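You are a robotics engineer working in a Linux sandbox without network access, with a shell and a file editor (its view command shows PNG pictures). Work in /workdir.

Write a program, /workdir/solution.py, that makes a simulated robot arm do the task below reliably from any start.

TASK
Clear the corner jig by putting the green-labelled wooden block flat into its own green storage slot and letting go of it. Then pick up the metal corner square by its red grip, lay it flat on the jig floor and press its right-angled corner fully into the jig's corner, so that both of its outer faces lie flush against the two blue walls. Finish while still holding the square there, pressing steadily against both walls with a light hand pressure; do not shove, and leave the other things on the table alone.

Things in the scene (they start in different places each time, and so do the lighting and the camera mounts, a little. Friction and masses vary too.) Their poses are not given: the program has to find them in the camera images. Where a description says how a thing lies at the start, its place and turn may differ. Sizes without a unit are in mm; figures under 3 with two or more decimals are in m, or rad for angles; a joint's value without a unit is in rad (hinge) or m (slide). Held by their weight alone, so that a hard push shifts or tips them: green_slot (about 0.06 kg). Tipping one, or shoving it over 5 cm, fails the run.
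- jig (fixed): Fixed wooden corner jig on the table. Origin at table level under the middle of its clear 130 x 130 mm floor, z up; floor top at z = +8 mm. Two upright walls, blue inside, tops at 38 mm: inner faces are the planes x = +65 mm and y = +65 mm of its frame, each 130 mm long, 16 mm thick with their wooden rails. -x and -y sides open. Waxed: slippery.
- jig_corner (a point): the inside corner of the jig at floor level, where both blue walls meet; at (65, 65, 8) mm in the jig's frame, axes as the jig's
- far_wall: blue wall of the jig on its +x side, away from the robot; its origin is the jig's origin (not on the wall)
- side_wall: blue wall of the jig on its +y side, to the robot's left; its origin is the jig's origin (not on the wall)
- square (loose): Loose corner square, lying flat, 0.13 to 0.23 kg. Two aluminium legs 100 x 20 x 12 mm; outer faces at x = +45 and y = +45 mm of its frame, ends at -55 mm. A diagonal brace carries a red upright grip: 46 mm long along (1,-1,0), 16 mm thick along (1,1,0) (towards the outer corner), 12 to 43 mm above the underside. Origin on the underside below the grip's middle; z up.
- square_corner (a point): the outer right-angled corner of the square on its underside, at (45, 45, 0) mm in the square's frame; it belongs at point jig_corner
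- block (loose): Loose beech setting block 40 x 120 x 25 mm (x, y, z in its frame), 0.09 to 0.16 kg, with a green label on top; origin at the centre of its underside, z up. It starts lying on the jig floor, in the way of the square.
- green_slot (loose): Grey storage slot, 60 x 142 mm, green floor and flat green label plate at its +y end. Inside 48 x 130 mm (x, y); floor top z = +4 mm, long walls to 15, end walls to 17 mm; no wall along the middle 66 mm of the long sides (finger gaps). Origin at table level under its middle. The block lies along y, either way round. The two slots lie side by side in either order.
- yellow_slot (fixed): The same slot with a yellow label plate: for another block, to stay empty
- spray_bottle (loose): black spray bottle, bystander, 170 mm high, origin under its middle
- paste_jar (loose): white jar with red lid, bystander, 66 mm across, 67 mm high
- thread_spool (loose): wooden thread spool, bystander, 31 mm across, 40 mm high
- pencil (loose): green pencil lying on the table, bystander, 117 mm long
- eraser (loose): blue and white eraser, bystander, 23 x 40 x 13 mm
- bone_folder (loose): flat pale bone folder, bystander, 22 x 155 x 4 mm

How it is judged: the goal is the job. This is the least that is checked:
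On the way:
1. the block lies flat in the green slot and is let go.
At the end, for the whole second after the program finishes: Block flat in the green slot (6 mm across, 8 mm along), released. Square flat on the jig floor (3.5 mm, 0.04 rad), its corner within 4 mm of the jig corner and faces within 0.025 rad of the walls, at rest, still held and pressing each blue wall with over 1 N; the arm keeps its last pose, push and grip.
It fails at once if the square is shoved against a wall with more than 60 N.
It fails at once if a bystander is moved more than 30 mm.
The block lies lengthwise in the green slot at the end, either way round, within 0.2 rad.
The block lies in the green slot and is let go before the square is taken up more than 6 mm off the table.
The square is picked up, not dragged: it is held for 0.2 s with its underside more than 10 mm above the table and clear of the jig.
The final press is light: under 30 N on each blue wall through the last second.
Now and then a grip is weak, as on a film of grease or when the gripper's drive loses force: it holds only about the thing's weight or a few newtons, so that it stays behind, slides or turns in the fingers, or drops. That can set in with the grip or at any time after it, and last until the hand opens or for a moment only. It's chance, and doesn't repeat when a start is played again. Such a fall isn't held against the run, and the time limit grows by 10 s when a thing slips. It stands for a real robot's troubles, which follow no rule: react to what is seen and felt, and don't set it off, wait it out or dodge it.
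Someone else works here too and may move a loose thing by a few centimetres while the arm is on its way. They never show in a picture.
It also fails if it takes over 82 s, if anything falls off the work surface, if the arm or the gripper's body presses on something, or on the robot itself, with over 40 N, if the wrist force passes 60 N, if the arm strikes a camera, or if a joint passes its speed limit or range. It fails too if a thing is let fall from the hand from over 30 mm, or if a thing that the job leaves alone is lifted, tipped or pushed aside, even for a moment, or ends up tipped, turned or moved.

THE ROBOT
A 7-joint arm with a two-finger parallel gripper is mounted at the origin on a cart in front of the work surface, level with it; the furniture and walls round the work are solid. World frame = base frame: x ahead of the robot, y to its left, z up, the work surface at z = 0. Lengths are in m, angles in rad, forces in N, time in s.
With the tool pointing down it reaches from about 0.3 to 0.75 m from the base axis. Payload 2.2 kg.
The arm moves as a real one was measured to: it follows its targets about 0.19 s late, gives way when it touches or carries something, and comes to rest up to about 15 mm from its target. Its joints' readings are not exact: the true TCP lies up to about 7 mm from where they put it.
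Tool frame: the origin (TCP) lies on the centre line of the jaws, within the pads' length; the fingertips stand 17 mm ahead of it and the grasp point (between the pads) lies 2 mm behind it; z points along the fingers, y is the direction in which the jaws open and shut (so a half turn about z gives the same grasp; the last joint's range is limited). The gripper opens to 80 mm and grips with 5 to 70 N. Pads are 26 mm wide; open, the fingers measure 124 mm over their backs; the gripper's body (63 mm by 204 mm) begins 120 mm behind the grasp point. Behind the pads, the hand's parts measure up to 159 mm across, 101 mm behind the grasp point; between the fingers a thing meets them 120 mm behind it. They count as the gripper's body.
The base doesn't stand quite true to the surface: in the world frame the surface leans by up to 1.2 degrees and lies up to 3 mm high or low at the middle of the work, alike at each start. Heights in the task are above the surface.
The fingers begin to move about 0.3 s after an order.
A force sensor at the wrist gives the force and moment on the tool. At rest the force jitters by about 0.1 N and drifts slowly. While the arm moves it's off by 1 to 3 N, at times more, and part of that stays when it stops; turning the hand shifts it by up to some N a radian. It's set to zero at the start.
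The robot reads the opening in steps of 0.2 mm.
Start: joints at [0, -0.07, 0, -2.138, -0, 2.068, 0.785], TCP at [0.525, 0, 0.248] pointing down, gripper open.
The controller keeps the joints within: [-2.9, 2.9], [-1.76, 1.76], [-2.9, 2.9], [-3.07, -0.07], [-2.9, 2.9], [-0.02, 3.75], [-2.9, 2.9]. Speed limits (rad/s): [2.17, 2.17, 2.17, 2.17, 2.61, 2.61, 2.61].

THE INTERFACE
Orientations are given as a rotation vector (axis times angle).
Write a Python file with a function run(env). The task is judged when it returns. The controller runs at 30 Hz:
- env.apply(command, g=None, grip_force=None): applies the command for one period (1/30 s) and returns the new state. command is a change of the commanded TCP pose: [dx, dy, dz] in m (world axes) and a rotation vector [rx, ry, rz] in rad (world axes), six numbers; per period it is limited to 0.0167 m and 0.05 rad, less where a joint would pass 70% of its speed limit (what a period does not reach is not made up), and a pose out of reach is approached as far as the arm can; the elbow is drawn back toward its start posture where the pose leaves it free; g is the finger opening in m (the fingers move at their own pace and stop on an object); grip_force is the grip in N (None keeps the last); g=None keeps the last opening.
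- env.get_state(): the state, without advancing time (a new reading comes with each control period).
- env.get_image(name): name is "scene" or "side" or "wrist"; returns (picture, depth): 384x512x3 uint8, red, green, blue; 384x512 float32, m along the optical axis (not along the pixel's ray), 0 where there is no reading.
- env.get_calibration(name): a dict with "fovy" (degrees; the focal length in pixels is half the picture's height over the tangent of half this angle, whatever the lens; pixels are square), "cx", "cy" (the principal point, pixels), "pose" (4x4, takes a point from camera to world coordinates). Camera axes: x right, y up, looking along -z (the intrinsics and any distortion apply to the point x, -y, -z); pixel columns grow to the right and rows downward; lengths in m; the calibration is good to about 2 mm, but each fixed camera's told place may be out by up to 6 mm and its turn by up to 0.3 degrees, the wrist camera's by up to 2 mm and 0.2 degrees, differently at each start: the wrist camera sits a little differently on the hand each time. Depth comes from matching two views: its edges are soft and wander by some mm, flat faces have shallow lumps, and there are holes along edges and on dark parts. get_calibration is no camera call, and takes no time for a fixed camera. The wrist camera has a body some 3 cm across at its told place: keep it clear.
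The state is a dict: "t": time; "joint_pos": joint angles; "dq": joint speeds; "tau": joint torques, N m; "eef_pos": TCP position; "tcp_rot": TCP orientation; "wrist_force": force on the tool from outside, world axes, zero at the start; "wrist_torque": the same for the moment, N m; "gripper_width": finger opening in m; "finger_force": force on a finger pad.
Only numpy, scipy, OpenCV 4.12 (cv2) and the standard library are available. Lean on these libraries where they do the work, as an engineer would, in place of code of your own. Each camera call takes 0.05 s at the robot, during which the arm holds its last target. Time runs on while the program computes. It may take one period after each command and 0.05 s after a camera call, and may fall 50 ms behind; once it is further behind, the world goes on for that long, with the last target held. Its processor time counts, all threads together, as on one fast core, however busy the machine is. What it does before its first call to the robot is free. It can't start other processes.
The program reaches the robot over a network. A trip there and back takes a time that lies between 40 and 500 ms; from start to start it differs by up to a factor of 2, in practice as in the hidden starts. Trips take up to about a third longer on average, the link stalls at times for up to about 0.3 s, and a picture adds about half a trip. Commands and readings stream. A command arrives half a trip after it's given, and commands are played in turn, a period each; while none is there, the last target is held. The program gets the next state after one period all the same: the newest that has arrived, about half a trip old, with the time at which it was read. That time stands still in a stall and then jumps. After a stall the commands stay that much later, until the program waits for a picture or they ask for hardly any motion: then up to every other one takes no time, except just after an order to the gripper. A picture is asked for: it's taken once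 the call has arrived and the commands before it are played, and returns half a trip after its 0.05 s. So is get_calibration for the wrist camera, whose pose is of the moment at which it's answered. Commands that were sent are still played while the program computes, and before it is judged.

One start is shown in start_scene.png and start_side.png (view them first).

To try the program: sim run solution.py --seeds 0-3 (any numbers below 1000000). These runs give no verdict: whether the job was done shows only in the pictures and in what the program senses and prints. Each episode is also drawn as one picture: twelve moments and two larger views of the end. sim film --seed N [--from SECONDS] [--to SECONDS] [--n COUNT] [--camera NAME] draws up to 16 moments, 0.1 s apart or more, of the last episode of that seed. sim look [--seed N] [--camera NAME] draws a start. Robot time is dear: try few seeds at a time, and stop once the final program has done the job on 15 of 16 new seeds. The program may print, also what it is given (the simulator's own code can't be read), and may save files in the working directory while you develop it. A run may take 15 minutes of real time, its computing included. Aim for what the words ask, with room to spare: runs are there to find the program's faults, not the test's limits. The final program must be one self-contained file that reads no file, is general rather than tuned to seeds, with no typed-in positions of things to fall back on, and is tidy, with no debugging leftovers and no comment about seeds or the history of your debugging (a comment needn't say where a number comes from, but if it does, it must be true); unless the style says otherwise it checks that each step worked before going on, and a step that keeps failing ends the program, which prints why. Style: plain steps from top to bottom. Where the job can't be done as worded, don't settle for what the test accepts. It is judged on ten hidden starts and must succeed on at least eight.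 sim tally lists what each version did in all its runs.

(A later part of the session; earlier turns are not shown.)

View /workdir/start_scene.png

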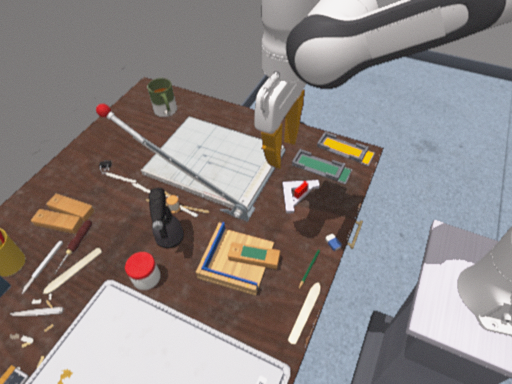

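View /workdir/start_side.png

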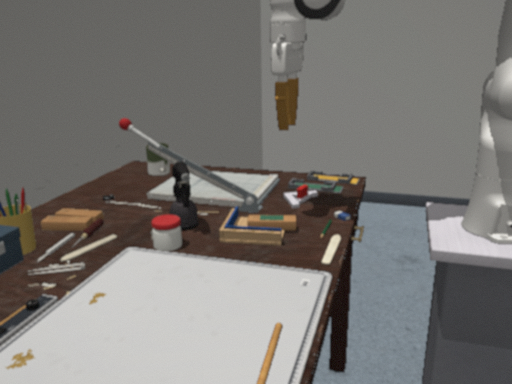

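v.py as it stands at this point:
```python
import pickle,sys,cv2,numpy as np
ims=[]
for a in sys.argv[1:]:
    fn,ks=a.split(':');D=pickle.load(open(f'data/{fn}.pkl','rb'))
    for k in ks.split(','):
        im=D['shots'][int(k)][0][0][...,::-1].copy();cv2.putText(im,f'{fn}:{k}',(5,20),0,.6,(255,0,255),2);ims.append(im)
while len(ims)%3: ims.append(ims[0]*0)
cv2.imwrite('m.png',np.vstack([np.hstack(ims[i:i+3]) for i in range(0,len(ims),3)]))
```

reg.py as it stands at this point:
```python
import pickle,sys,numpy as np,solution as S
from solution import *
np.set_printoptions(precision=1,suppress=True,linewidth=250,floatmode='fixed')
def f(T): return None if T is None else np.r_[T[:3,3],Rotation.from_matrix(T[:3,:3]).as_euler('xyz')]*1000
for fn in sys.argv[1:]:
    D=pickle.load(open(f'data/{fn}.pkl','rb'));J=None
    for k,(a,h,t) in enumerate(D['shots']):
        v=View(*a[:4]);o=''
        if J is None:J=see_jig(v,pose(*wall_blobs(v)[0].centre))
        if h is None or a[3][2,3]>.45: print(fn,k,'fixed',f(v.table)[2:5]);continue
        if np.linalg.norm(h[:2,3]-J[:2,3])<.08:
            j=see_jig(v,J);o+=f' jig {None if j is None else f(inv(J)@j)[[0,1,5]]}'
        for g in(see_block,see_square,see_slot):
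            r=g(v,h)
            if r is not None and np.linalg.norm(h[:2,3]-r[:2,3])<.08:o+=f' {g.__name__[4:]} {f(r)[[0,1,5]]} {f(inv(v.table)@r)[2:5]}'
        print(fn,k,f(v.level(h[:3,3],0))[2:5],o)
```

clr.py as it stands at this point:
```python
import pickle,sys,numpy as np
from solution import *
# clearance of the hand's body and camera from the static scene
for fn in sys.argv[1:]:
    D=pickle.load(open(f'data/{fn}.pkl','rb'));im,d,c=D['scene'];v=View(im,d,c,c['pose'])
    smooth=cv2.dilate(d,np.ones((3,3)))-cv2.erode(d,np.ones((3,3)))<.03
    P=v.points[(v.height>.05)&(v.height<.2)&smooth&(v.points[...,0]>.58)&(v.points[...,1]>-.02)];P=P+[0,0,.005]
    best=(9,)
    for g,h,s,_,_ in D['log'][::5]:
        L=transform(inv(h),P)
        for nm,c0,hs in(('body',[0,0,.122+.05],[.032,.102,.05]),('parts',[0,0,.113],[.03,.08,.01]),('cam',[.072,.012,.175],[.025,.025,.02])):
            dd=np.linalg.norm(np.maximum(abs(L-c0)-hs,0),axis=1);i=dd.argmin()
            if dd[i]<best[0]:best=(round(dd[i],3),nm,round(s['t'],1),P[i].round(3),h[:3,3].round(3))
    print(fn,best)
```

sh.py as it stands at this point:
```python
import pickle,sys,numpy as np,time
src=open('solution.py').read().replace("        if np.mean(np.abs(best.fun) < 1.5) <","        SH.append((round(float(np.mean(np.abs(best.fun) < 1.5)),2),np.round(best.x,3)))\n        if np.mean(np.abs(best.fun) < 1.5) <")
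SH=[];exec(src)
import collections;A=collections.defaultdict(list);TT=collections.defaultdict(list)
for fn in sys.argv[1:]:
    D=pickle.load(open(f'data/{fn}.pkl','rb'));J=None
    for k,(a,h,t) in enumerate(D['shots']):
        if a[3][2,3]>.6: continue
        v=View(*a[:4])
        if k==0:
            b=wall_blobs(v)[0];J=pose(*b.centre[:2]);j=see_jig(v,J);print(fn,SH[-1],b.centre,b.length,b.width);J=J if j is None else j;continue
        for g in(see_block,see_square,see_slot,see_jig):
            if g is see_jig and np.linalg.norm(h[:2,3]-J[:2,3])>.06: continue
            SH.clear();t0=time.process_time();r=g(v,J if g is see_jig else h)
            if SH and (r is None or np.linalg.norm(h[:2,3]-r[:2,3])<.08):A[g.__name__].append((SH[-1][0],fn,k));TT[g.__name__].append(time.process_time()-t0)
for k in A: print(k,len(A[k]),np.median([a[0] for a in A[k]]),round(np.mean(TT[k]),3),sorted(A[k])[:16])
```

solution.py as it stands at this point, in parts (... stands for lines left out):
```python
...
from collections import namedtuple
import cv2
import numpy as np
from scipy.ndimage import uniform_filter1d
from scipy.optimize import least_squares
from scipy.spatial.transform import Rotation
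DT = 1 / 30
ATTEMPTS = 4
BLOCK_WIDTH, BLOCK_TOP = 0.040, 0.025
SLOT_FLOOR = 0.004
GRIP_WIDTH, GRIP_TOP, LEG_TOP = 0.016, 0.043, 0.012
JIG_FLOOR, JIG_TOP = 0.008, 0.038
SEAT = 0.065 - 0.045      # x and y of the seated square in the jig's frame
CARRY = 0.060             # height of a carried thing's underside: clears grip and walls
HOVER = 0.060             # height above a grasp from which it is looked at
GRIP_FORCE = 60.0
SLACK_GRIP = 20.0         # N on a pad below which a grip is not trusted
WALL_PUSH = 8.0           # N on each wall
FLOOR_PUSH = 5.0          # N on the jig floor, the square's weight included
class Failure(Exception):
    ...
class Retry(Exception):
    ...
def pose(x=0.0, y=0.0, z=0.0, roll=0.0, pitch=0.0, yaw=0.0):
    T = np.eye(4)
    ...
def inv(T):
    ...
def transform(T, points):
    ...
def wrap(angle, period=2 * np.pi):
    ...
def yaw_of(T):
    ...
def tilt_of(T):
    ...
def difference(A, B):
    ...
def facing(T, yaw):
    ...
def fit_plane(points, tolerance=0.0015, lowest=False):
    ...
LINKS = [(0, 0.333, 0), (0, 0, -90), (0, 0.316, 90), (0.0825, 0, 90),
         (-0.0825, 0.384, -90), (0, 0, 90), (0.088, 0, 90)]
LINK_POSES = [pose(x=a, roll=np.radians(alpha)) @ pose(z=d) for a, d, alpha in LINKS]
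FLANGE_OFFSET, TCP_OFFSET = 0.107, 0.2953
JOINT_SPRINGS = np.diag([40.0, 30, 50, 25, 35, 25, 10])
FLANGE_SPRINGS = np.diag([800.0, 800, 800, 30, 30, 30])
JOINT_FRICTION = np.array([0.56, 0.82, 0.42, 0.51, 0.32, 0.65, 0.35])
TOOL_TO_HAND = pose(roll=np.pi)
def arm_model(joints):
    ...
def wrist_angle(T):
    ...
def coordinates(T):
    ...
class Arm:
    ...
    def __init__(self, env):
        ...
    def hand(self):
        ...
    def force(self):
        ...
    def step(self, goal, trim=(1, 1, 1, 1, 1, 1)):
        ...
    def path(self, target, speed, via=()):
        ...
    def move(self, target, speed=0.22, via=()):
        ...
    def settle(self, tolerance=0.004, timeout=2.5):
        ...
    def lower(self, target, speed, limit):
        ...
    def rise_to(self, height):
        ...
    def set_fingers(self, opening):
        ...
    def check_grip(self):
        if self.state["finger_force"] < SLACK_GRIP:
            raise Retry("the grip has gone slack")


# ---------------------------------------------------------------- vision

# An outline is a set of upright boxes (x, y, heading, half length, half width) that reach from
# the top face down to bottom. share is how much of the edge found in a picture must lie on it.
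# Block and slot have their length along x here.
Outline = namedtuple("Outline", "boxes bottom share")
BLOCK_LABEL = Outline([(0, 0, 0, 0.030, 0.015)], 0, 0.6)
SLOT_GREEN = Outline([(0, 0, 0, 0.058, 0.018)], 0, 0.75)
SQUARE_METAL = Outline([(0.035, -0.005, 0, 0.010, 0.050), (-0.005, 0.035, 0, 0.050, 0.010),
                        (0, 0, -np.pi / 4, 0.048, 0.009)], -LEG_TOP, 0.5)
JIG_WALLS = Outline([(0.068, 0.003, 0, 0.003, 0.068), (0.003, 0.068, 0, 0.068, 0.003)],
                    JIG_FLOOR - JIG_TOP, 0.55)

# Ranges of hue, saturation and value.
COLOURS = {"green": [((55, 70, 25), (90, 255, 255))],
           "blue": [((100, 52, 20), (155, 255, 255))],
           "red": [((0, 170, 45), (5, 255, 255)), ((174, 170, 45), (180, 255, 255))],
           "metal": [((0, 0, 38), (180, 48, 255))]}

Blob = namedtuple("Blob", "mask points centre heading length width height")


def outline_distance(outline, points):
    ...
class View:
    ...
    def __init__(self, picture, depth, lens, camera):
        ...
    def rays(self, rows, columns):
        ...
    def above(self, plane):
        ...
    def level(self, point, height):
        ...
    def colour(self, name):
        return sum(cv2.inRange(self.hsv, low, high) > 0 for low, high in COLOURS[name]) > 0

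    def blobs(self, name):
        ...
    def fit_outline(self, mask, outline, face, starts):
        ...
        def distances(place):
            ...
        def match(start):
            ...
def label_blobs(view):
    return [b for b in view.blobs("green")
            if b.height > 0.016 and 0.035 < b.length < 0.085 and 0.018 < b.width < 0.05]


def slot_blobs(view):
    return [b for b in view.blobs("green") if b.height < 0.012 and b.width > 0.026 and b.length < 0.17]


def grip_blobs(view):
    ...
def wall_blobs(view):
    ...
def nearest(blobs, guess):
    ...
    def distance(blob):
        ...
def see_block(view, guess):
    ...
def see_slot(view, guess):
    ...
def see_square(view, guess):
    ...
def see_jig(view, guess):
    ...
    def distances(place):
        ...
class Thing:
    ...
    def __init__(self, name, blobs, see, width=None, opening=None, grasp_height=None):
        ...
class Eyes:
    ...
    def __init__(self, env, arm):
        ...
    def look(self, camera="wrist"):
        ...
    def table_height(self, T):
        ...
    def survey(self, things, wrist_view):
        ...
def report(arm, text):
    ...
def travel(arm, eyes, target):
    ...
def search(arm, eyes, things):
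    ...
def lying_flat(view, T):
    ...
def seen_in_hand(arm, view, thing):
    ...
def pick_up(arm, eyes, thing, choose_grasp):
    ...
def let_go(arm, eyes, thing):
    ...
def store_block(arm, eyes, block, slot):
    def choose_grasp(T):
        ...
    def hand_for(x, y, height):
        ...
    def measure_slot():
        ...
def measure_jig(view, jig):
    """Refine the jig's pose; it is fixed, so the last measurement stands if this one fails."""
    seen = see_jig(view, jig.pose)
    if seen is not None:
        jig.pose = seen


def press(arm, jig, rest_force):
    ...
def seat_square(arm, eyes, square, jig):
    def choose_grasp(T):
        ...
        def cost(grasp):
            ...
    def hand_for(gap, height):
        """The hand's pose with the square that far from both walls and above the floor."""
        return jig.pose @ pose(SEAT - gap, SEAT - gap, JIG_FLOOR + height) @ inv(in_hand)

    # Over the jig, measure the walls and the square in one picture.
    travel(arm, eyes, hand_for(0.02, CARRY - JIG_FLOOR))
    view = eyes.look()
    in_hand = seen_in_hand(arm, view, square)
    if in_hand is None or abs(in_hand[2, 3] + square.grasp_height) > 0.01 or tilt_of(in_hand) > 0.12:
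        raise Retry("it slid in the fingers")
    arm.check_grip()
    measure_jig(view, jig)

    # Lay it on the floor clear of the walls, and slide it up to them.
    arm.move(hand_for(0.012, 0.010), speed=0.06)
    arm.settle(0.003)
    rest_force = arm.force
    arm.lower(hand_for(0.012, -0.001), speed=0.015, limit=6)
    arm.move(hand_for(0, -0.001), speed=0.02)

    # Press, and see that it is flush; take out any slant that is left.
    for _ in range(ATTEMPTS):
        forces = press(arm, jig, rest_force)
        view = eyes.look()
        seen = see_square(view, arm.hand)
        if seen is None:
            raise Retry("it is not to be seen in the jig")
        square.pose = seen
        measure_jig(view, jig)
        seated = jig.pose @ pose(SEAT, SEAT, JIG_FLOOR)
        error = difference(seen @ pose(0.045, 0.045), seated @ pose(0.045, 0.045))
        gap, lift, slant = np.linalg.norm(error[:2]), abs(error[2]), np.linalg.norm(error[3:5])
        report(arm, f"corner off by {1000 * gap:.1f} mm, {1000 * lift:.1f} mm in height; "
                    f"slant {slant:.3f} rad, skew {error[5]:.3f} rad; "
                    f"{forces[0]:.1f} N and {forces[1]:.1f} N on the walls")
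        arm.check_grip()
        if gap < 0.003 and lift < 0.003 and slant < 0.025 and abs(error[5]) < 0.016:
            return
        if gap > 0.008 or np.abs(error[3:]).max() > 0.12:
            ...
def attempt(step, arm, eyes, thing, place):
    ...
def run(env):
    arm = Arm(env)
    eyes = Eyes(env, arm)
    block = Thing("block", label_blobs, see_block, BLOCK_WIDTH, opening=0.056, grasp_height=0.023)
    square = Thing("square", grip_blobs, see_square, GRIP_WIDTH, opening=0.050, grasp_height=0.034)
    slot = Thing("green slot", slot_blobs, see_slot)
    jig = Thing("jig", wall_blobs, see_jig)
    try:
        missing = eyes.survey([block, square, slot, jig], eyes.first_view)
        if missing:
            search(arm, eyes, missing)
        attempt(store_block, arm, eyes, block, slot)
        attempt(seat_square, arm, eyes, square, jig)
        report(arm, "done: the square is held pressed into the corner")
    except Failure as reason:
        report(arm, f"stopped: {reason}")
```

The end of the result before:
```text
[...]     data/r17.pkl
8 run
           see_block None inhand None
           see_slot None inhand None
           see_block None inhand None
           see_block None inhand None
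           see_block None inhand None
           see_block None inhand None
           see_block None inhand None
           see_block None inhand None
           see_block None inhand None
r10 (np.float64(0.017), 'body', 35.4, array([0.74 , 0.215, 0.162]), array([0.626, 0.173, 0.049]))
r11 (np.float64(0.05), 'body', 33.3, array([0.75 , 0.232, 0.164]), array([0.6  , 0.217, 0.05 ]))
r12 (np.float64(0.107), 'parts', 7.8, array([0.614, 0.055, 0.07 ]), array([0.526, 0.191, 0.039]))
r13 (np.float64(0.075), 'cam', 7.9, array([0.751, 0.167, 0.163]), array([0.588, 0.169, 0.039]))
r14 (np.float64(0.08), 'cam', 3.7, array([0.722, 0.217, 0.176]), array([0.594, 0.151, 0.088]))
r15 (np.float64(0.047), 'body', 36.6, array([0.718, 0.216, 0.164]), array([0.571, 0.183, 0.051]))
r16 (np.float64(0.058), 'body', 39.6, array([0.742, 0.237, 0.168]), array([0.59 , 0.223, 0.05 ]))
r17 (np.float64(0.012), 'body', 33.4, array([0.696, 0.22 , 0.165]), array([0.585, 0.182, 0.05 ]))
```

```bash
cd /workdir; python3 v.py r14:0,2,3 r13:4,5,6; grep -A22 "^seed 14" o.txt | cut -c1-170; python3 - <<'E'
import pickle
from solution import *
D=pickle.load(open('data/r14.pkl','rb'))
for k in (0,2):
    v=View(*D['shots'][k][0]);print([(b.centre.round(3),round(b.length,3),round(b.width,3),round(b.height,3)) for b in v.blobs('green')])
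print(v.hsv[170:270:8,245:295:6].transpose(2,0,1))
E
```

View /workdir/m.png

```text
seed 14: ran (16.77 s, 0.22 s of it while the program computed)
  peaks (forces smoothed over 0.04 s; joint_speed as a share of its limit): {'wrist_N': 2.67, 'joint_speed': 0.34}
  printed:
       look 0 wrist 0.65 lag 14 err [-0.0, -0.0, -0.0, -0.0, 0.0, 0.0] F [-0.1, 0.0, 0.1] w 0.0806 0.0
           see_block None inhand None
           see_square [425.0, -12.4, 7.0, -2.4, -9.5, -1666.7] inhand [-100.8, -12.4, -241.5, -3.7, -9.6, -1666.7]
           see_slot [494.2, -196.2, 12.0, -5.8, 3.6, -0.6] inhand [-31.5, -196.2, -236.6, -5.8, 4.9, -0.6]
           see_jig [601.7, 160.1, 5.5, -5.3, 4.3, 139.4] inhand [75.9, 160.1, -243.2, -5.1, 5.6, 139.4]
       look 1 scene 0.96 lag 14 err [-0.0, 0.0, -0.0, 0.0, 0.0, 0.0] F [-0.1, 0.0, 0.1] w 0.0806 0.0
       look 2 side 1.15 lag 14 err [-0.0, 0.0, 0.0, 0.0, 0.0, 0.0] F [-0.1, 0.0, 0.1] w 0.0806 0.0
       look 3 wrist 3.56 lag 14 err [-0.7, -0.6, 1.1, -6.4, 2.1, 5.5] F [0.1, 0.1, -0.1] w 0.0559 0.0
           see_block None inhand None
      3.6 s  searching for the block
       look 4 wrist 5.27 lag 14 err [-2.5, 2.5, -0.6, 11.9, 6.0, -3.1] F [0.1, 0.1, -0.1] w 0.0559 0.0
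           see_block [588.8, 149.5, 15.4, -9.3, 0.2, 237.8] inhand [-8.8, 4.9, -233.7, 3.6, 3.3, 234.8]
       look 5 wrist 6.93 lag 14 err [-0.6, -0.3, 3.3, -0.7, -8.8, 0.5] F [0.1, 0.3, -0.2] w 0.0559 0.0
           see_block None inhand None
      6.9 s  searching for the block
       look 6 wrist 8.61 lag 14 err [-1.0, 1.7, -0.7, 6.7, 6.6, -2.5] F [-0.1, 0.1, 0.1] w 0.0559 0.0
           see_block [588.8, 148.8, 15.4, -2.3, 2.4, 254.4] inhand [-1.8, 2.9, -233.9, 5.9, 7.1, 14.1]
       look 7 wrist 10.28 lag 14 err [0.1, 0.2, 3.2, 1.5, -6.5, -2.8] F [-0.2, 0.2, -0.4] w 0.0559 0.0
           see_block None inhand None
     10.3 s  searching for the block
--
seed 14 drawn, picture: /workdir/pics/film_18_14.png
seed 15 drawn, picture: /workdir/pics/film_18_15.png
8 run
[(array([ 0.494, -0.196,  0.012]), 0.115, 0.038, np.float64(0.005)), (array([0.587, 0.148, 0.039]), 0.058, 0.028, np.float64(0.034)), (array([0.387, 0.057, 0.012]), 0.044, 0.01, np.float64(0.007))]
[(array([1.105, 0.38 , 0.095]), 0.059, 0.004, np.float64(0.102)), (array([0.594, 0.15 , 0.036]), 0.065, 0.025, np.float64(0.034))]
[[[  9   9   8   9   8  12   9  20  20]
  [ 30  30  26  19  18  10  10  15  21]
  [ 25  38  21  16 105   9  10 105  71]
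  [ 60  21  17   0  10   8   9  11  10]
  [ 23  75  20   8   9   8  10  11  11]
  [ 90  90   9   9  10   8  11   9   8]
  [ 18  23  15  15  14   8   9   9   9]
  [174   7  13  14  11   9   9   8   9]
  [ 16  16  16  14   9   8   9   8   6]
  [ 17  16  17  11   9   9   9  11  11]
  [ 11  10  11  10  10  10  10   9   7]
  [ 11   9  11   8  10   9   8  10   7]
  [ 15  12   8   8  11   7   8   9   9]]

 [[ 90 105 100  76  62  28  18   7   8]
  [ 10   9  11  21  22  17  97  20  36]
  [ 10   7  30  18   5 102  93   6  42]
  [  3  19  17   3 100  97  84  84  72]
  [ 10   7  13  95 100  98  86  92  78]
  [  8  12  99 107 105  98 103  93  98]
  [106  76 116 131 120  97  95  98  98]
  [ 32  69 109 129 109 107  96 102 104]
  [106 112 103  92  93  96  91  85  82]
  [109 105 104  91  94  85  73  94  76]
  [ 85  74  77  86  90  94  88  95 103]
  [ 89  85  81  93 110 107 102 116 112]
  [  9   8   7   8  17  47  92 106 111]]

 [[ 68  63  66  70  74  92  97 109  99]
  [161 163 165 170 177  88  66  52  71]
  [158 154 171 160  95  60  63  83  86]
  [ 84 136 132  75  64  66  58  61  64]
  [ 98  72  58  67  66  65  65  61  65]
  [ 65  66  54  62  68  65  62  66  73]
  [ 58  54  68  74  49  42  62  70  68]
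  [ 80  85  89  91  49  67  64  65  66]
  [ 89  96 106  36  71  64  67  57  31]
  [ 89  90 101  56  46  42  35  30  27]
  [ 60  62  63  62  62  60  64  62  62]
  [ 57  60  63  63  65  67  70  66  66]
  [172 158 149 136 119  92  69  65  62]]]
```

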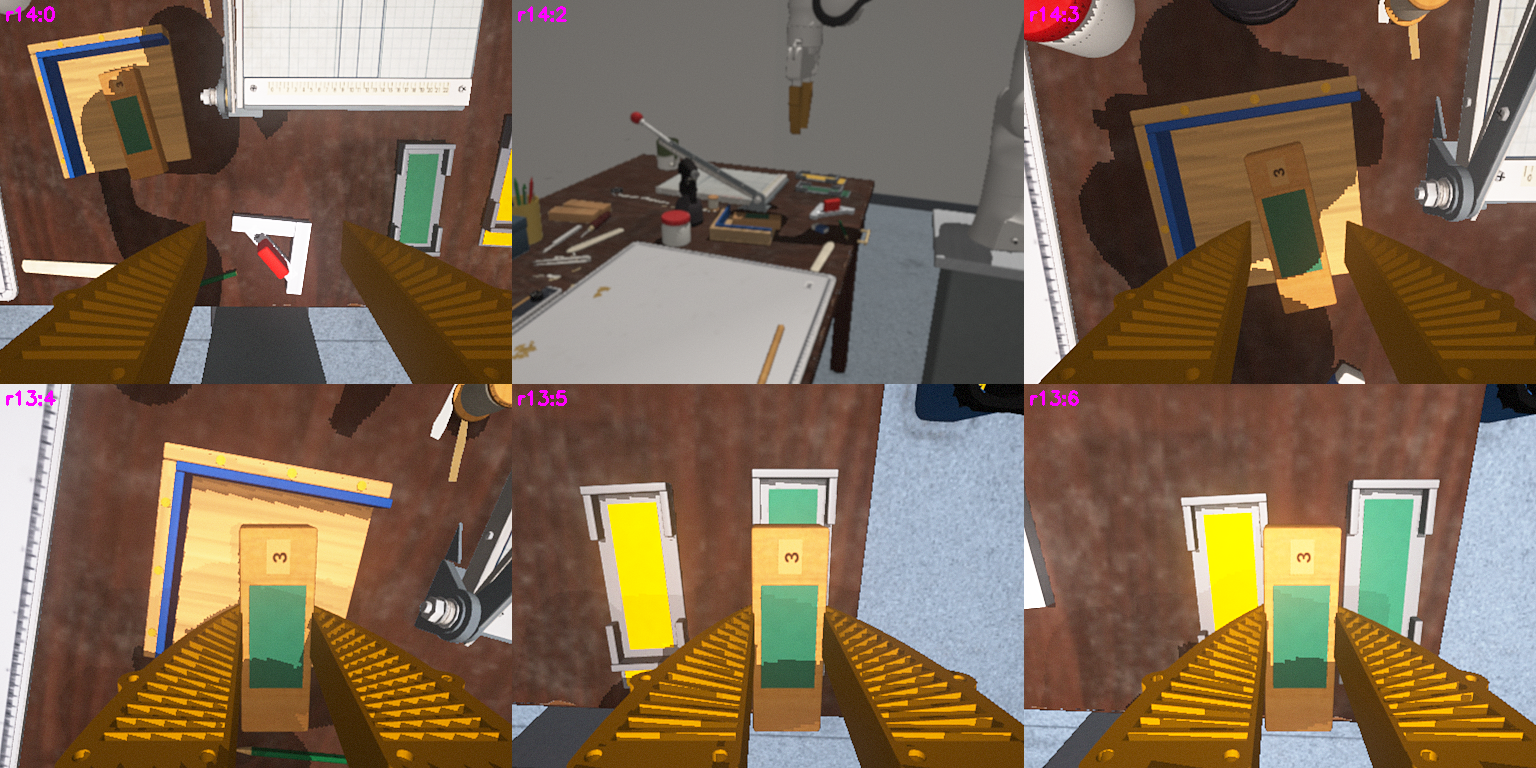

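```bash
cd /workdir; python3 - <<'E'
import pickle
from solution import *
D=pickle.load(open('data/r14.pkl','rb'))
v=View(*D['shots'][3][0]);print(v.hsv[185:285:10,235:300:5].transpose(2,0,1)); print(D['shots'][3][0][0][235,240:300:4])
E
cp solution.py s0.py
for h in 45 38 32; do sed "s/((55, 70, 25), (90/(($h, 50, 20), (95/" s0.py > solution.py; echo hue $h; python3 sh.py r2 r5 r{10..17} | grep -E "see_(block|slot)" | cut -c1-260; done
for m in 48 60 72; do sed "s/(180, 48, 255)/(180, $m, 255)/" s0.py > solution.py; echo sat $m; python3 sh.py r2 r6 r{10..17} | grep -E "see_(square|jig)" | cut -c1-260; done; cp s0.py solution.py
```

```text
[[[ 14  15  14  15  15  14  14  14  14  13  14  15  15]
  [ 14  14  14  17  46  58  53  54  54  53  14  15  15]
  [ 16  62  57  58  57  57  56  55  53  51  14  15  15]
  [ 14  14  60  55  59  60  55  50  48  47  47  15  15]
  [ 16  14  62  59  55  54  56  52  51  45  44  13  14]
  [ 16  15  14  59  59  58  51  51  48  47  44  31  14]
  [ 15  15  14  57  57  57  51  47  46  47  42  41  14]
  [ 15  16  15  14  51  51  48  44  44  41  40  38  22]
  [ 23  23  23  14  48  46  48  44  41  37  39  60  68]
  [ 15  15  16  15  14  49  44  17  15  18  18  19  18]]

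 [[174 166 172 151 158 171 171 167 179 168 169 149 149]
  [172 176 173 146  89  70  77  93  75  85 168 147 151]
  [178  80  77  74  79  77  84  71  79  75 166 171 145]
  [165 169  72  89  80  72  75  81  85  81  75 168 147]
  [148 169  80  78  77  81  78  86  79  77  76 171 167]
  [150 168 177  84  78  71  82  76  84  70  83  93 169]
  [144 144 173  75  81  75  76  82  83  81  83  83 172]
  [150 152 162 170  84  80  74  80  89  79  84  87 116]
  [117 115 116 173  80  76  93  80  77  86  83  83 103]
  [148 150 149 155 179  72  83 143 175 167 164 162 163]]

 [[126 126 126 130 126 124 119 124 118 123 124 132 130]
  [120 122 128 105  66  66  66  66  68  69 137 125 128]
  [129  64  60  62  61  66  67  65  68  68 135 131 130]
  [119 122  64  63  64  67  65  66  69  66  68 138 132]
  [134 133  64  65  63  66  65  68  68  66  70 137 148]
  [134 120 130  67  65  65  62  64  67  69  71  74 140]
  [138 136 128  68  63  65  67  65  68  66  71  74 144]
  [136 136 120 132  64  67  69  67  69  71  70  73  79]
  [252 251 253 128  70  64  66  67  66  68  71 123 163]
  [131 133 135 123 128  60  68  98 205 245 243 245 245]]]
[[116  77  37]
 [135  90  48]
 [ 45  67  49]
 [ 44  59  39]
 [ 54  69  48]
 [ 49  66  48]
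 [ 52  64  47]
 [ 50  63  41]
 [ 53  67  50]
 [ 56  67  47]
 [ 55  67  50]
 [ 58  72  47]
 [ 57  66  45]
 [142  91  45]
 [133  83  41]]
hue 45
see_block 58 1.0 0.101 [(0.43, 'r14', 9), (0.45, 'r14', 5), (0.49, 'r14', 7), (0.57, 'r14', 3), (0.85, 'r14', 6), (0.85, 'r14', 8), (0.85, 'r14', 10), (0.93, 'r14', 4), (1.0, 'r10', 1), (1.0, 'r10', 2), (1.0, 'r10', 3), (1.0, 'r10', 4), (1.0, 'r10', 5), (1.0, 
see_slot 13 1.0 0.056 [(1.0, 'r10', 4), (1.0, 'r11', 4), (1.0, 'r12', 4), (1.0, 'r12', 5), (1.0, 'r13', 6), (1.0, 'r13', 7), (1.0, 'r15', 5), (1.0, 'r15', 6), (1.0, 'r16', 5), (1.0, 'r16', 6), (1.0, 'r17', 5), (1.0, 'r2', 4), (1.0, 'r5', 4)]
hue 38
see_block 58 1.0 0.1 [(0.45, 'r14', 9), (0.54, 'r14', 7), (0.58, 'r14', 5), (0.67, 'r14', 3), (0.78, 'r14', 10), (0.81, 'r14', 6), (0.81, 'r14', 8), (0.92, 'r14', 4), (1.0, 'r10', 1), (1.0, 'r10', 2), (1.0, 'r10', 3), (1.0, 'r10', 4), (1.0, 'r10', 5), (1.0, 'r
see_slot 13 1.0 0.057 [(1.0, 'r10', 4), (1.0, 'r11', 4), (1.0, 'r12', 4), (1.0, 'r12', 5), (1.0, 'r13', 6), (1.0, 'r13', 7), (1.0, 'r15', 5), (1.0, 'r15', 6), (1.0, 'r16', 5), (1.0, 'r16', 6), (1.0, 'r17', 5), (1.0, 'r2', 4), (1.0, 'r5', 4)]
hue 32
see_block 58 1.0 0.091 [(0.79, 'r14', 9), (0.85, 'r14', 7), (0.91, 'r14', 5), (0.98, 'r14', 6), (0.99, 'r14', 3), (1.0, 'r10', 1), (1.0, 'r10', 2), (1.0, 'r10', 3), (1.0, 'r10', 4), (1.0, 'r10', 5), (1.0, 'r11', 1), (1.0, 'r11', 2), (1.0, 'r11', 3), (1.0, 'r11
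see_slot 13 1.0 0.049 [(1.0, 'r10', 4), (1.0, 'r11', 4), (1.0, 'r12', 4), (1.0, 'r12', 5), (1.0, 'r13', 6), (1.0, 'r13', 7), (1.0, 'r15', 5), (1.0, 'r15', 6), (1.0, 'r16', 5), (1.0, 'r16', 6), (1.0, 'r17', 5), (1.0, 'r2', 4), (1.0, 'r5', 4)]
sat 48
see_jig 67 0.97 0.128 [(0.42, 'r17', 2), (0.57, 'r13', 12), (0.57, 'r17', 4), (0.62, 'r17', 3), (0.74, 'r2', 14), (0.76, 'r13', 2), (0.77, 'r13', 3), (0.77, 'r2', 1), (0.77, 'r2', 2), (0.78, 'r13', 4), (0.78, 'r2', 3), (0.81, 'r2', 9), (0.82, 'r2', 11), (0.82,
see_square 61 0.98 0.102 [(0.71, 'r2', 21), (0.74, 'r2', 11), (0.74, 'r6', 8), (0.76, 'r2', 16), (0.79, 'r6', 9), (0.79, 'r6', 10), (0.8, 'r6', 7), (0.81, 'r2', 12), (0.81, 'r2', 14), (0.83, 'r2', 17), (0.84, 'r2', 22), (0.84, 'r6', 13), (0.86, 'r2', 9), (0.88
sat 60
see_jig 67 0.97 0.123 [(0.42, 'r17', 2), (0.57, 'r13', 12), (0.57, 'r17', 4), (0.62, 'r17', 3), (0.74, 'r2', 14), (0.76, 'r13', 2), (0.77, 'r13', 3), (0.77, 'r2', 1), (0.77, 'r2', 2), (0.78, 'r13', 4), (0.78, 'r2', 3), (0.81, 'r2', 9), (0.82, 'r2', 11), (0.82,
see_square 61 0.97 0.092 [(0.74, 'r6', 8), (0.76, 'r6', 10), (0.79, 'r6', 9), (0.8, 'r6', 7), (0.81, 'r2', 9), (0.85, 'r6', 13), (0.87, 'r2', 14), (0.88, 'r2', 11), (0.88, 'r2', 21), (0.88, 'r6', 11), (0.9, 'r2', 16), (0.91, 'r13', 11), (0.91, 'r2', 24), (0.92
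sat 72
see_jig 67 0.97 0.123 [(0.42, 'r17', 2), (0.57, 'r13', 12), (0.57, 'r17', 4), (0.62, 'r17', 3), (0.74, 'r2', 14), (0.76, 'r13', 2), (0.77, 'r13', 3), (0.77, 'r2', 1), (0.77, 'r2', 2), (0.78, 'r13', 4), (0.78, 'r2', 3), (0.81, 'r2', 9), (0.82, 'r2', 11), (0.82,
see_square 61 0.97 0.093 [(0.75, 'r6', 8), (0.75, 'r6', 10), (0.8, 'r16', 9), (0.8, 'r6', 7), (0.8, 'r6', 9), (0.8, 'r6', 11), (0.83, 'r16', 8), (0.83, 'r6', 13), (0.84, 'r13', 11), (0.84, 'r17', 8), (0.86, 'r17', 9), (0.87, 'r13', 9), (0.87, 'r16', 10), (0.87
```

```bash
cd /workdir; python3 - <<'E'
s=open('solution.py').read()
s=s.replace('''# Ranges of hue, saturation and value.
COLOURS = {"green": [((55, 70, 25), (90, 255, 255))],
''','''# Ranges of hue, saturation and value. Glare turns the shaded label olive and the walls purple.
COLOURS = {"green": [((38, 50, 20), (95, 255, 255))],
           "label": [((38, 50, 20), (95, 255, 255)), ((24, 40, 20), (38, 130, 115))],
''').replace("(180, 48, 255)","(180, 58, 255)")
s=s.replace('''view.blobs("green")
            if b.height > 0.016''','''view.blobs("label")
            if b.height > 0.016''')
open('solution.py','w').write(s)
import pickle
from solution import *
ims=[]
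for fn,k in(('r17',2),('r13',12),('r17',4),('r13',2),('r2',14),('r14',9)):
    a=pickle.load(open(f'data/{fn}.pkl','rb'))['shots'][k][0];v=View(*a[:4])
    im=cv2.resize(a[0][...,::-1],None,fx=2,fy=2)
    for c,col in(('blue',(0,255,0)),('label',(255,0,255)),('metal',(0,0,255))):
        m=cv2.resize(v.colour(c).astype(np.uint8),None,fx=2,fy=2,interpolation=0);im[cv2.morphologyEx(m,cv2.MORPH_GRADIENT,np.ones((2,2)))>0]=col
    ims.append(im[50:700,180:860])
cv2.imwrite('m.png',np.vstack([np.hstack(ims[:3]),np.hstack(ims[3:])]))
E
OMP_NUM_THREADS=1 python3 sh.py r{2..17} | cut -c1-250
```

View /workdir/m.png

```text
r2 (0.91, array([-0.015, -0.049,  0.176])) [0.5686872  0.21571067 0.03846311] 0.20405526459217072 0.10071799904108047
r3 (0.97, array([-0.029, -0.044, -0.195])) [0.58606958 0.19151451 0.04028227] 0.20215272903442383 0.09960387647151947
r4 (1.0, array([-0.025, -0.048, -0.09 ])) [0.56782711 0.20356256 0.03784409] 0.21533314883708954 0.0996682420372963
r5 (0.99, array([-0.029, -0.044, -0.17 ])) [0.6085037  0.20060423 0.03630661] 0.2035616636276245 0.0999436154961586
r6 (0.98, array([-0.02 , -0.048,  0.028])) [0.57901579 0.19619785 0.03974075] 0.20799940824508667 0.10048748552799225
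r7 (0.97, array([-0.029, -0.044, -0.167])) [0.62070429 0.19068067 0.03877125] 0.20329853892326355 0.09993992000818253
r8 (0.99, array([-0.025, -0.044, -0.053])) [0.60903394 0.19307196 0.04020717] 0.20664986968040466 0.0999264195561409
r9 (1.0, array([-0.026, -0.047, -0.112])) [0.58564526 0.1954346  0.03951345] 0.21297331154346466 0.10066964477300644
r10 (0.99, array([-0.031, -0.04 , -0.143])) [0.63960409 0.1868602  0.03820256] 0.19856607913970947 0.10138342529535294
r11 (0.97, array([-0.029, -0.045, -0.192])) [0.61152589 0.22924404 0.03698004] 0.21300926804542542 0.10051635652780533
r12 (0.91, array([-0.014, -0.051,  0.108])) [0.55607861 0.24682079 0.03834437] 0.20813703536987305 0.10101120173931122
r13 (0.7, array([-0.036, -0.038,  0.107])) [0.60273141 0.17175397 0.04291266] 0.13791024684906006 0.13780507445335388
r14 (0.92, array([-0.023, -0.043,  0.139])) [0.60391879 0.16603009 0.03871815] 0.14056876301765442 0.13943524658679962
r15 (0.97, array([-0.027, -0.046, -0.133])) [0.5873521  0.19442306 0.04070099] 0.19731733202934265 0.0984145849943161
r16 (0.99, array([-0.024, -0.047, -0.099])) [0.6067329  0.23146908 0.03728683] 0.19798851013183594 0.0998133048415184
r17 (0.7, array([-0.029, -0.044, -0.187])) [0.60007    0.19718689 0.03994366] 0.2055056095123291 0.10014744102954865
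see_block 100 1.0 0.024 [(1.0, 'r10', 1), (1.0, 'r10', 2), (1.0, 'r10', 3), (1.0, 'r10', 4), (1.0, 'r10', 5), (1.0, 'r11', 1), (1.0, 'r11', 2), (1.0, 'r11', 3), (1.0, 'r11', 4), (1.0, 'r11', 5), (1.0, 'r12', 1), (1.0, 'r12', 2), (1.0, 'r12', 3), (1.0
see_jig 107 0.98 0.034 [(0.42, 'r17', 2), (0.57, 'r13', 12), (0.57, 'r17', 4), (0.62, 'r17', 3), (0.74, 'r2', 14), (0.76, 'r13', 2), (0.77, 'r13', 3), (0.77, 'r2', 1), (0.77, 'r2', 2), (0.78, 'r13', 4), (0.78, 'r2', 3), (0.81, 'r2', 9), (0.82, 'r2', 
see_slot 23 1.0 0.013 [(1.0, 'r10', 4), (1.0, 'r11', 4), (1.0, 'r12', 4), (1.0, 'r12', 5), (1.0, 'r13', 6), (1.0, 'r13', 7), (1.0, 'r15', 5), (1.0, 'r15', 6), (1.0, 'r16', 5), (1.0, 'r16', 6), (1.0, 'r17', 5), (1.0, 'r2', 4), (1.0, 'r3', 4), (1.0, 'r
see_square 104 0.98 0.024 [(0.74, 'r6', 8), (0.77, 'r6', 10), (0.8, 'r2', 9), (0.8, 'r6', 7), (0.8, 'r6', 9), (0.82, 'r2', 16), (0.83, 'r2', 11), (0.85, 'r2', 14), (0.85, 'r6', 13), (0.86, 'r2', 21), (0.89, 'r6', 11), (0.9, 'r2', 24), (0.91, 'r6', 12
```

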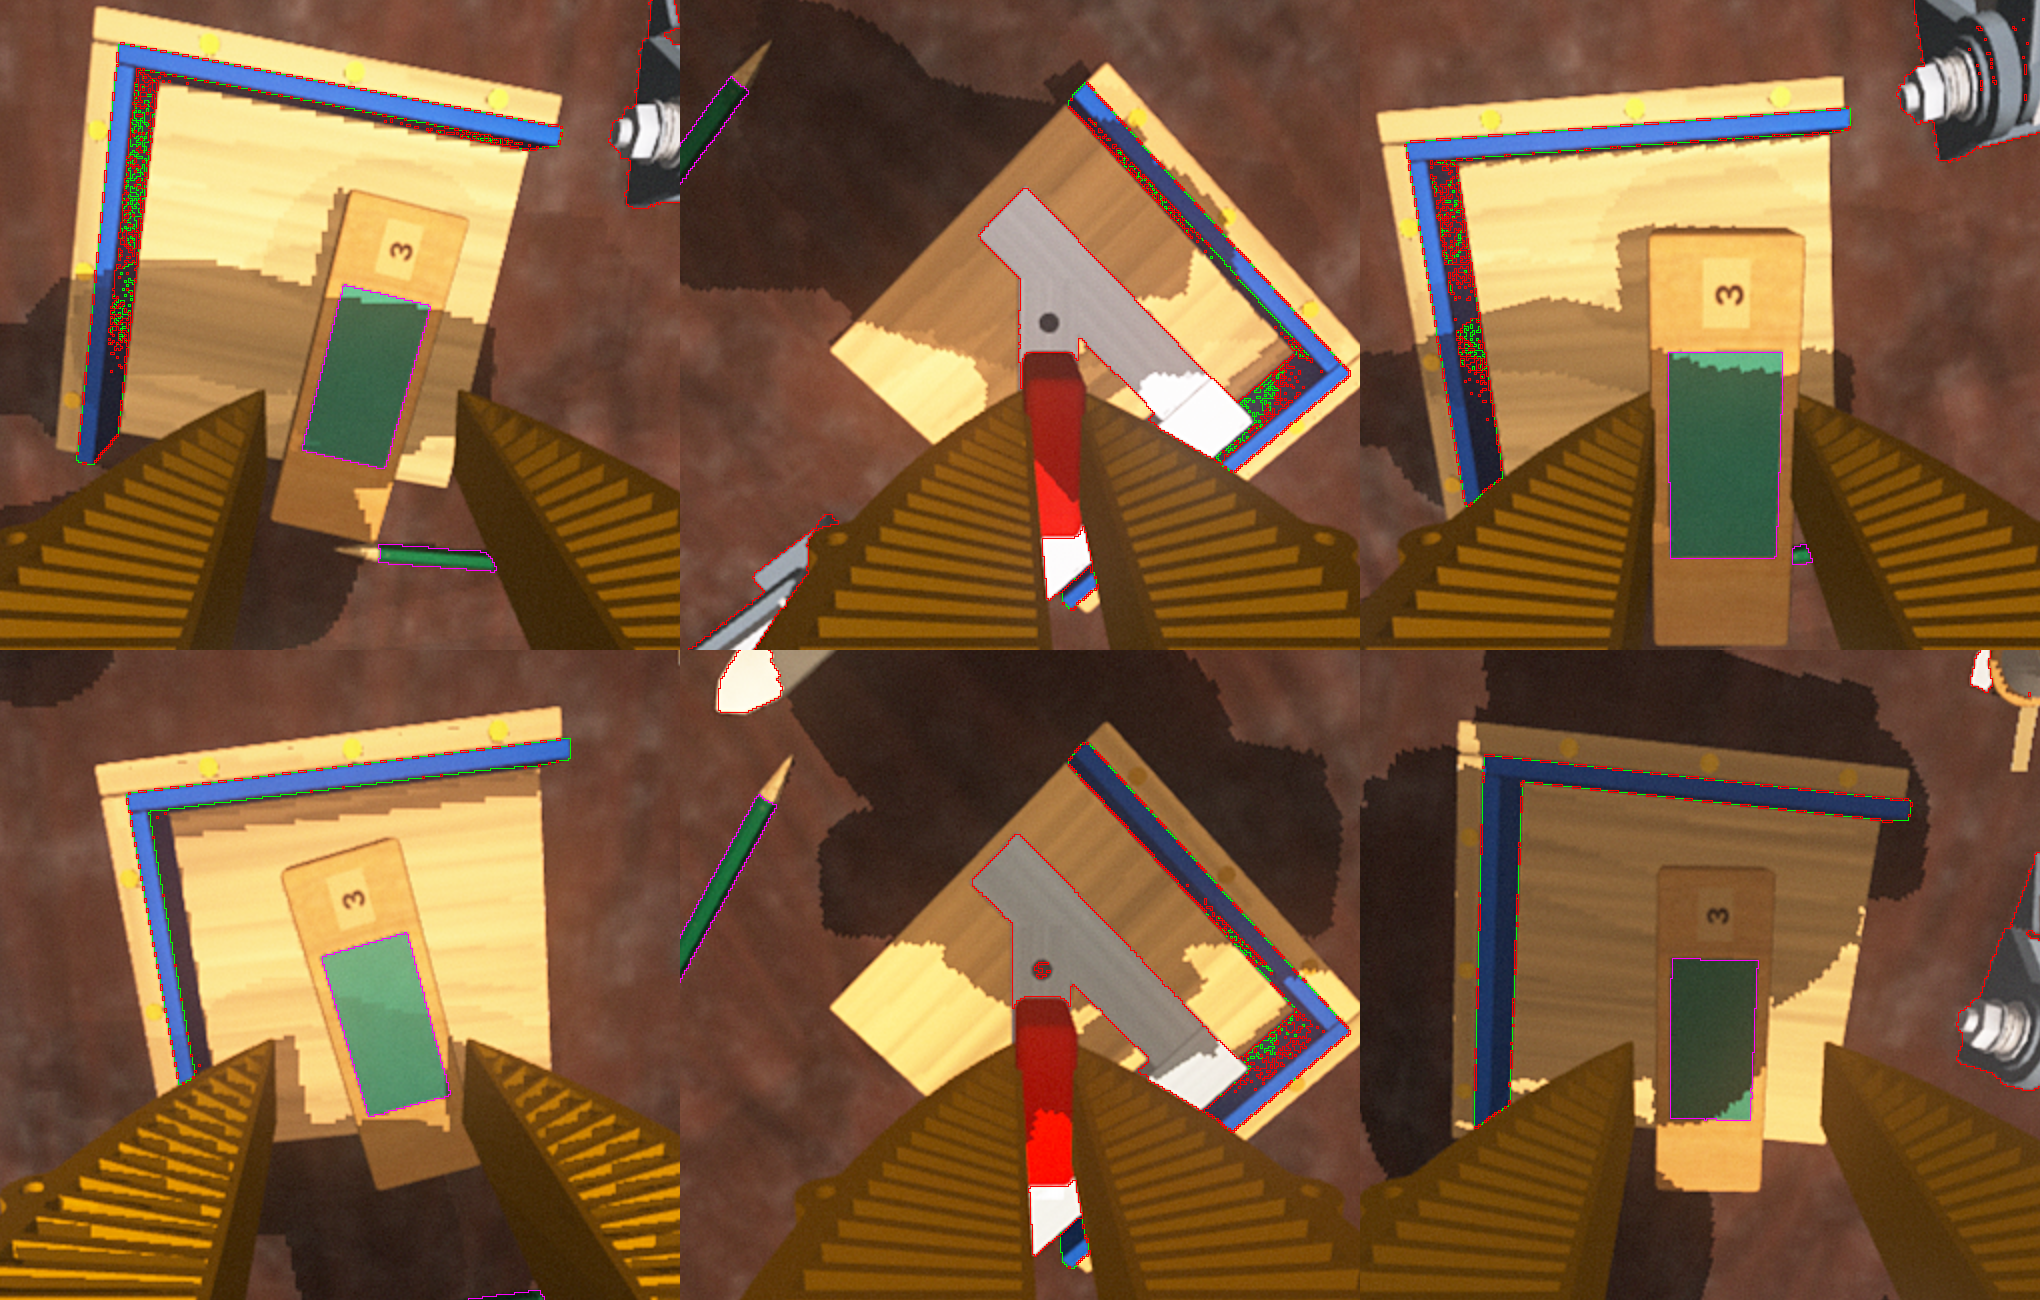

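```bash
cd /workdir; python3 - <<'E'
s=open('solution.py').read()
def rep(a,b):
    global s
    assert s.count(a)==1,a
    s=s.replace(a,b)
rep("((100, 52, 20), (155, 255, 255))","((100, 52, 20), (155, 255, 255)), ((115, 18, 20), (172, 110, 100))")
rep('''        return sum(cv2.inRange(self.hsv, low, high) > 0 for low, high in COLOURS[name]) > 0
''','''        mask = np.max([cv2.inRange(self.hsv, low, high) for low, high in COLOURS[name]], axis=0)
        return cv2.medianBlur(mask, 5) > 0
''')
rep('''    """Refine the jig's pose; it is fixed, so the last measurement stands if this one fails."""''','''    """Refine the jig's pose and say if that worked. It is fixed, so an older measurement will do."""''')
rep('''        jig.pose = seen
''','''        jig.pose = seen
    return seen is not None
''')
rep('''        square.pose = seen
        measure_jig(view, jig)
''','''        square.pose = seen
        allowed_gap = 0.003 if measure_jig(view, jig) else 0.010
''')
rep("if gap < 0.003 and","if gap < allowed_gap and")
rep("if gap > 0.008 or","if gap > 0.010 or")
rep('''    square = Thing("square", grip_blobs, see_square, GRIP_WIDTH, opening=0.050, grasp_height=0.034)''','''    # The square is held high on its grip, so that in the jig the gripper's body is above the bottle.
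    square = Thing("square", grip_blobs, see_square, GRIP_WIDTH, opening=0.050, grasp_height=0.044)''')
open('solution.py','w').write(s)
E
OMP_NUM_THREADS=1 python3 sh.py r{2..17} | cut -c1-250 | awk '{if($1~/^r/)printf "%s ",$2; else print}'; python3 reg.py r{2..17} > reg2.txt; python3 - <<'E'
import re,collections,numpy as np
A=collections.defaultdict(list)
for l in open('reg2.txt'):
    m=re.search(r'jig (\[[^]]*\]|None)',l)
    if m:A[l.split()[0]].append([np.nan]*3 if m[1]=='None' else list(map(float,m[1][1:-1].split())))
for k,v in A.items():print(k,len(v),np.ptp(v,axis=0).round(1))
E
cat solution.py hook.py > dev.py; sim run dev.py --seeds 14-19 > o.txt; grep -v -E "^       |drawn" o.txt; grep None o.txt;python3 clr.py r{18..23}
```

```text
(0.94, (1.0, (1.0, (0.99, (0.99, (0.98, (1.0, (0.99, (0.99, (0.98, (0.91, (0.74, (0.94, (0.99, (0.99, (0.98, see_block 100 1.0 0.022 [(0.91, 'r14', 6), (0.93, 'r14', 10), (0.97, 'r14', 8), (0.98, 'r14', 4), (1.0, 'r10', 1), (1.0, 'r10', 2), (1.0, 'r10', 3), (1.0, 'r10', 4), (1.0, 'r10', 5), (1.0, 'r11', 1), (1.0, 'r11', 2), (1.0, 'r11', 3), (1.0, 'r11', 4),
see_jig 107 1.0 0.029 [(0.81, 'r14', 3), (0.82, 'r13', 2), (0.82, 'r13', 4), (0.84, 'r2', 2), (0.84, 'r2', 3), (0.84, 'r2', 16), (0.85, 'r2', 21), (0.86, 'r17', 2), (0.86, 'r2', 1), (0.86, 'r2', 11), (0.87, 'r13', 3), (0.87, 'r3', 11), (0.88, 'r2', 1
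see_slot 23 1.0 0.012 [(1.0, 'r10', 4), (1.0, 'r11', 4), (1.0, 'r12', 4), (1.0, 'r12', 5), (1.0, 'r13', 6), (1.0, 'r13', 7), (1.0, 'r15', 5), (1.0, 'r15', 6), (1.0, 'r16', 5), (1.0, 'r16', 6), (1.0, 'r17', 5), (1.0, 'r2', 4), (1.0, 'r3', 4), (1.0, 'r
see_square 104 1.0 0.02 [(0.76, 'r6', 8), (0.79, 'r6', 10), (0.81, 'r6', 7), (0.83, 'r6', 9), (0.88, 'r13', 12), (0.9, 'r2', 9), (0.92, 'r6', 11), (0.93, 'r2', 8), (0.95, 'r13', 10), (0.95, 'r13', 11), (0.95, 'r2', 14), (0.95, 'r2', 15), (0.95, 'r3',
r2 19 [0.8 5.  5.3]
r3 15 [1.7 1.2 4.9]
r4 5 [3.1 3.2 2.4]
r5 5 [1.2 2.3 2.1]
r6 5 [1.3 2.7 3.8]
r7 5 [1.7 1.9 2.1]
r8 5 [1.  1.7 1.7]
r9 5 [0.7 2.1 3.3]
r10 5 [3.2 1.7 3. ]
r11 5 [1.4 1.4 2.3]
r12 5 [1.1 1.7 5.9]
r13 5 [0.9 2.7 3.3]
r14 8 [1.5 4.4 5.1]
r15 5 [1.9 1.7 3.5]
r16 5 [0.9 1.4 2.1]
r17 5 [1.9 5.  3.8]
seed 14: ran (36.69 s, 0.33 s of it while the program computed)
  peaks (forces smoothed over 0.04 s; joint_speed as a share of its limit): {'wrist_N': 10.8, 'joint_speed': 0.4}
  printed:
      8.1 s  holding the block
     17.1 s  the block lies in the green slot
     24.2 s  holding the square
     35.2 s  corner off by 0.7 mm, 0.0 mm in height; slant 0.001 rad, skew -0.000 rad; 7.6 N and 6.4 N on the walls
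     35.2 s  done: the square is held pressed into the corner
    data/r18.pkl
seed 15: ran (49.48 s, 0.54 s of it while the program computed)
  peaks (forces smoothed over 0.04 s; joint_speed as a share of its limit): {'wrist_N': 10.34, 'joint_speed': 0.35}
  printed:
      8.2 s  block: the grip has gone slack
     19.5 s  holding the block
     29.5 s  the block lies in the green slot
     37.0 s  holding the square
     48.0 s  corner off by 0.7 mm, 0.0 mm in height; slant 0.001 rad, skew 0.003 rad; 6.9 N and 6.4 N on the walls
     48.0 s  done: the square is held pressed into the corner
    data/r20.pkl
seed 16: ran (63.05 s, 0.38 s of it while the program computed)
  peaks (forces smoothed over 0.04 s; joint_speed as a share of its limit): {'wrist_N': 10.37, 'joint_speed': 0.63}; upsets: ['green_slot was moved 20 mm at 21.9 s']
  printed:
      8.5 s  block: the grip has gone slack
     20.3 s  holding the block
     31.1 s  the block lies in the green slot
     38.1 s  square: the fingers closed to 10.5 mm
     49.1 s  holding the square
     61.5 s  corner off by 1.1 mm, 0.1 mm in height; slant 0.000 rad, skew 0.002 rad; 7.0 N and 6.3 N on the walls
     61.5 s  done: the square is held pressed into the corner
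    data/r21.pkl
seed 17: ran (36.55 s, 0.48 s of it while the program computed)
  peaks (forces smoothed over 0.04 s; joint_speed as a share of its limit): {'wrist_N': 10.9, 'joint_speed': 0.29}
  printed:
      8.3 s  holding the block
     18.3 s  the block lies in the green slot
     25.5 s  holding the square
     35.0 s  corner off by 0.8 mm, 0.0 mm in height; slant 0.002 rad, skew -0.003 rad; 7.2 N and 6.4 N on the walls
     35.0 s  done: the square is held pressed into the corner
    data/r19.pkl
seed 18: ran (61.5 s, 0.44 s of it while the program computed)
  peaks (forces smoothed over 0.04 s; joint_speed as a share of its limit): {'wrist_N': 3.57, 'joint_speed': 0.27}; upsets: ['green_slot was moved 35 mm at 17.3 s']
  printed:
      6.8 s  block: the grip has gone slack
     15.9 s  holding the block
     26.5 s  the block lies in the green slot
     32.7 s  square: it slipped out of the fingers
     40.5 s  square: the fingers closed to 10.3 mm
     49.0 s  square: the fingers closed to 10.9 mm
     57.7 s  square: the fingers closed to 10.5 mm
     60.1 s  stopped: the square could not be put in place in 4 attempts
    data/r23.pkl
seed 19: ran (35.97 s, 0.38 s of it while the program computed)
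  peaks (forces smoothed over 0.04 s; joint_speed as a share of its limit): {'wrist_N': 10.17, 'joint_speed': 0.32}
  printed:
      7.9 s  holding the block
     17.6 s  the block lies in the green slot
     25.4 s  holding the square
     34.5 s  corner off by 0.8 mm, 0.1 mm in height; slant 0.001 rad, skew -0.001 rad; 7.0 N and 6.4 N on the walls
     34.5 s  done: the square is held pressed into the corner
    data/r22.pkl
6 run
r18 (np.float64(0.016), 'parts', 34.9, array([0.708, 0.236, 0.162]), array([0.62 , 0.189, 0.059]))
r19 (np.float64(0.03), 'body', 34.6, array([0.687, 0.232, 0.171]), array([0.563, 0.196, 0.062]))
r20 (np.float64(0.021), 'body', 47.7, array([0.696, 0.22 , 0.165]), array([0.585, 0.182, 0.061]))
r21 (np.float64(0.074), 'body', 60.1, array([0.786, 0.24 , 0.162]), array([0.618, 0.206, 0.06 ]))
r22 (np.float64(0.048), 'body', 33.5, array([0.698, 0.206, 0.168]), array([0.55 , 0.177, 0.061]))
r23 (np.float64(0.094), 'parts', 8.5, array([0.604, 0.056, 0.063]), array([0.546, 0.188, 0.031]))
```

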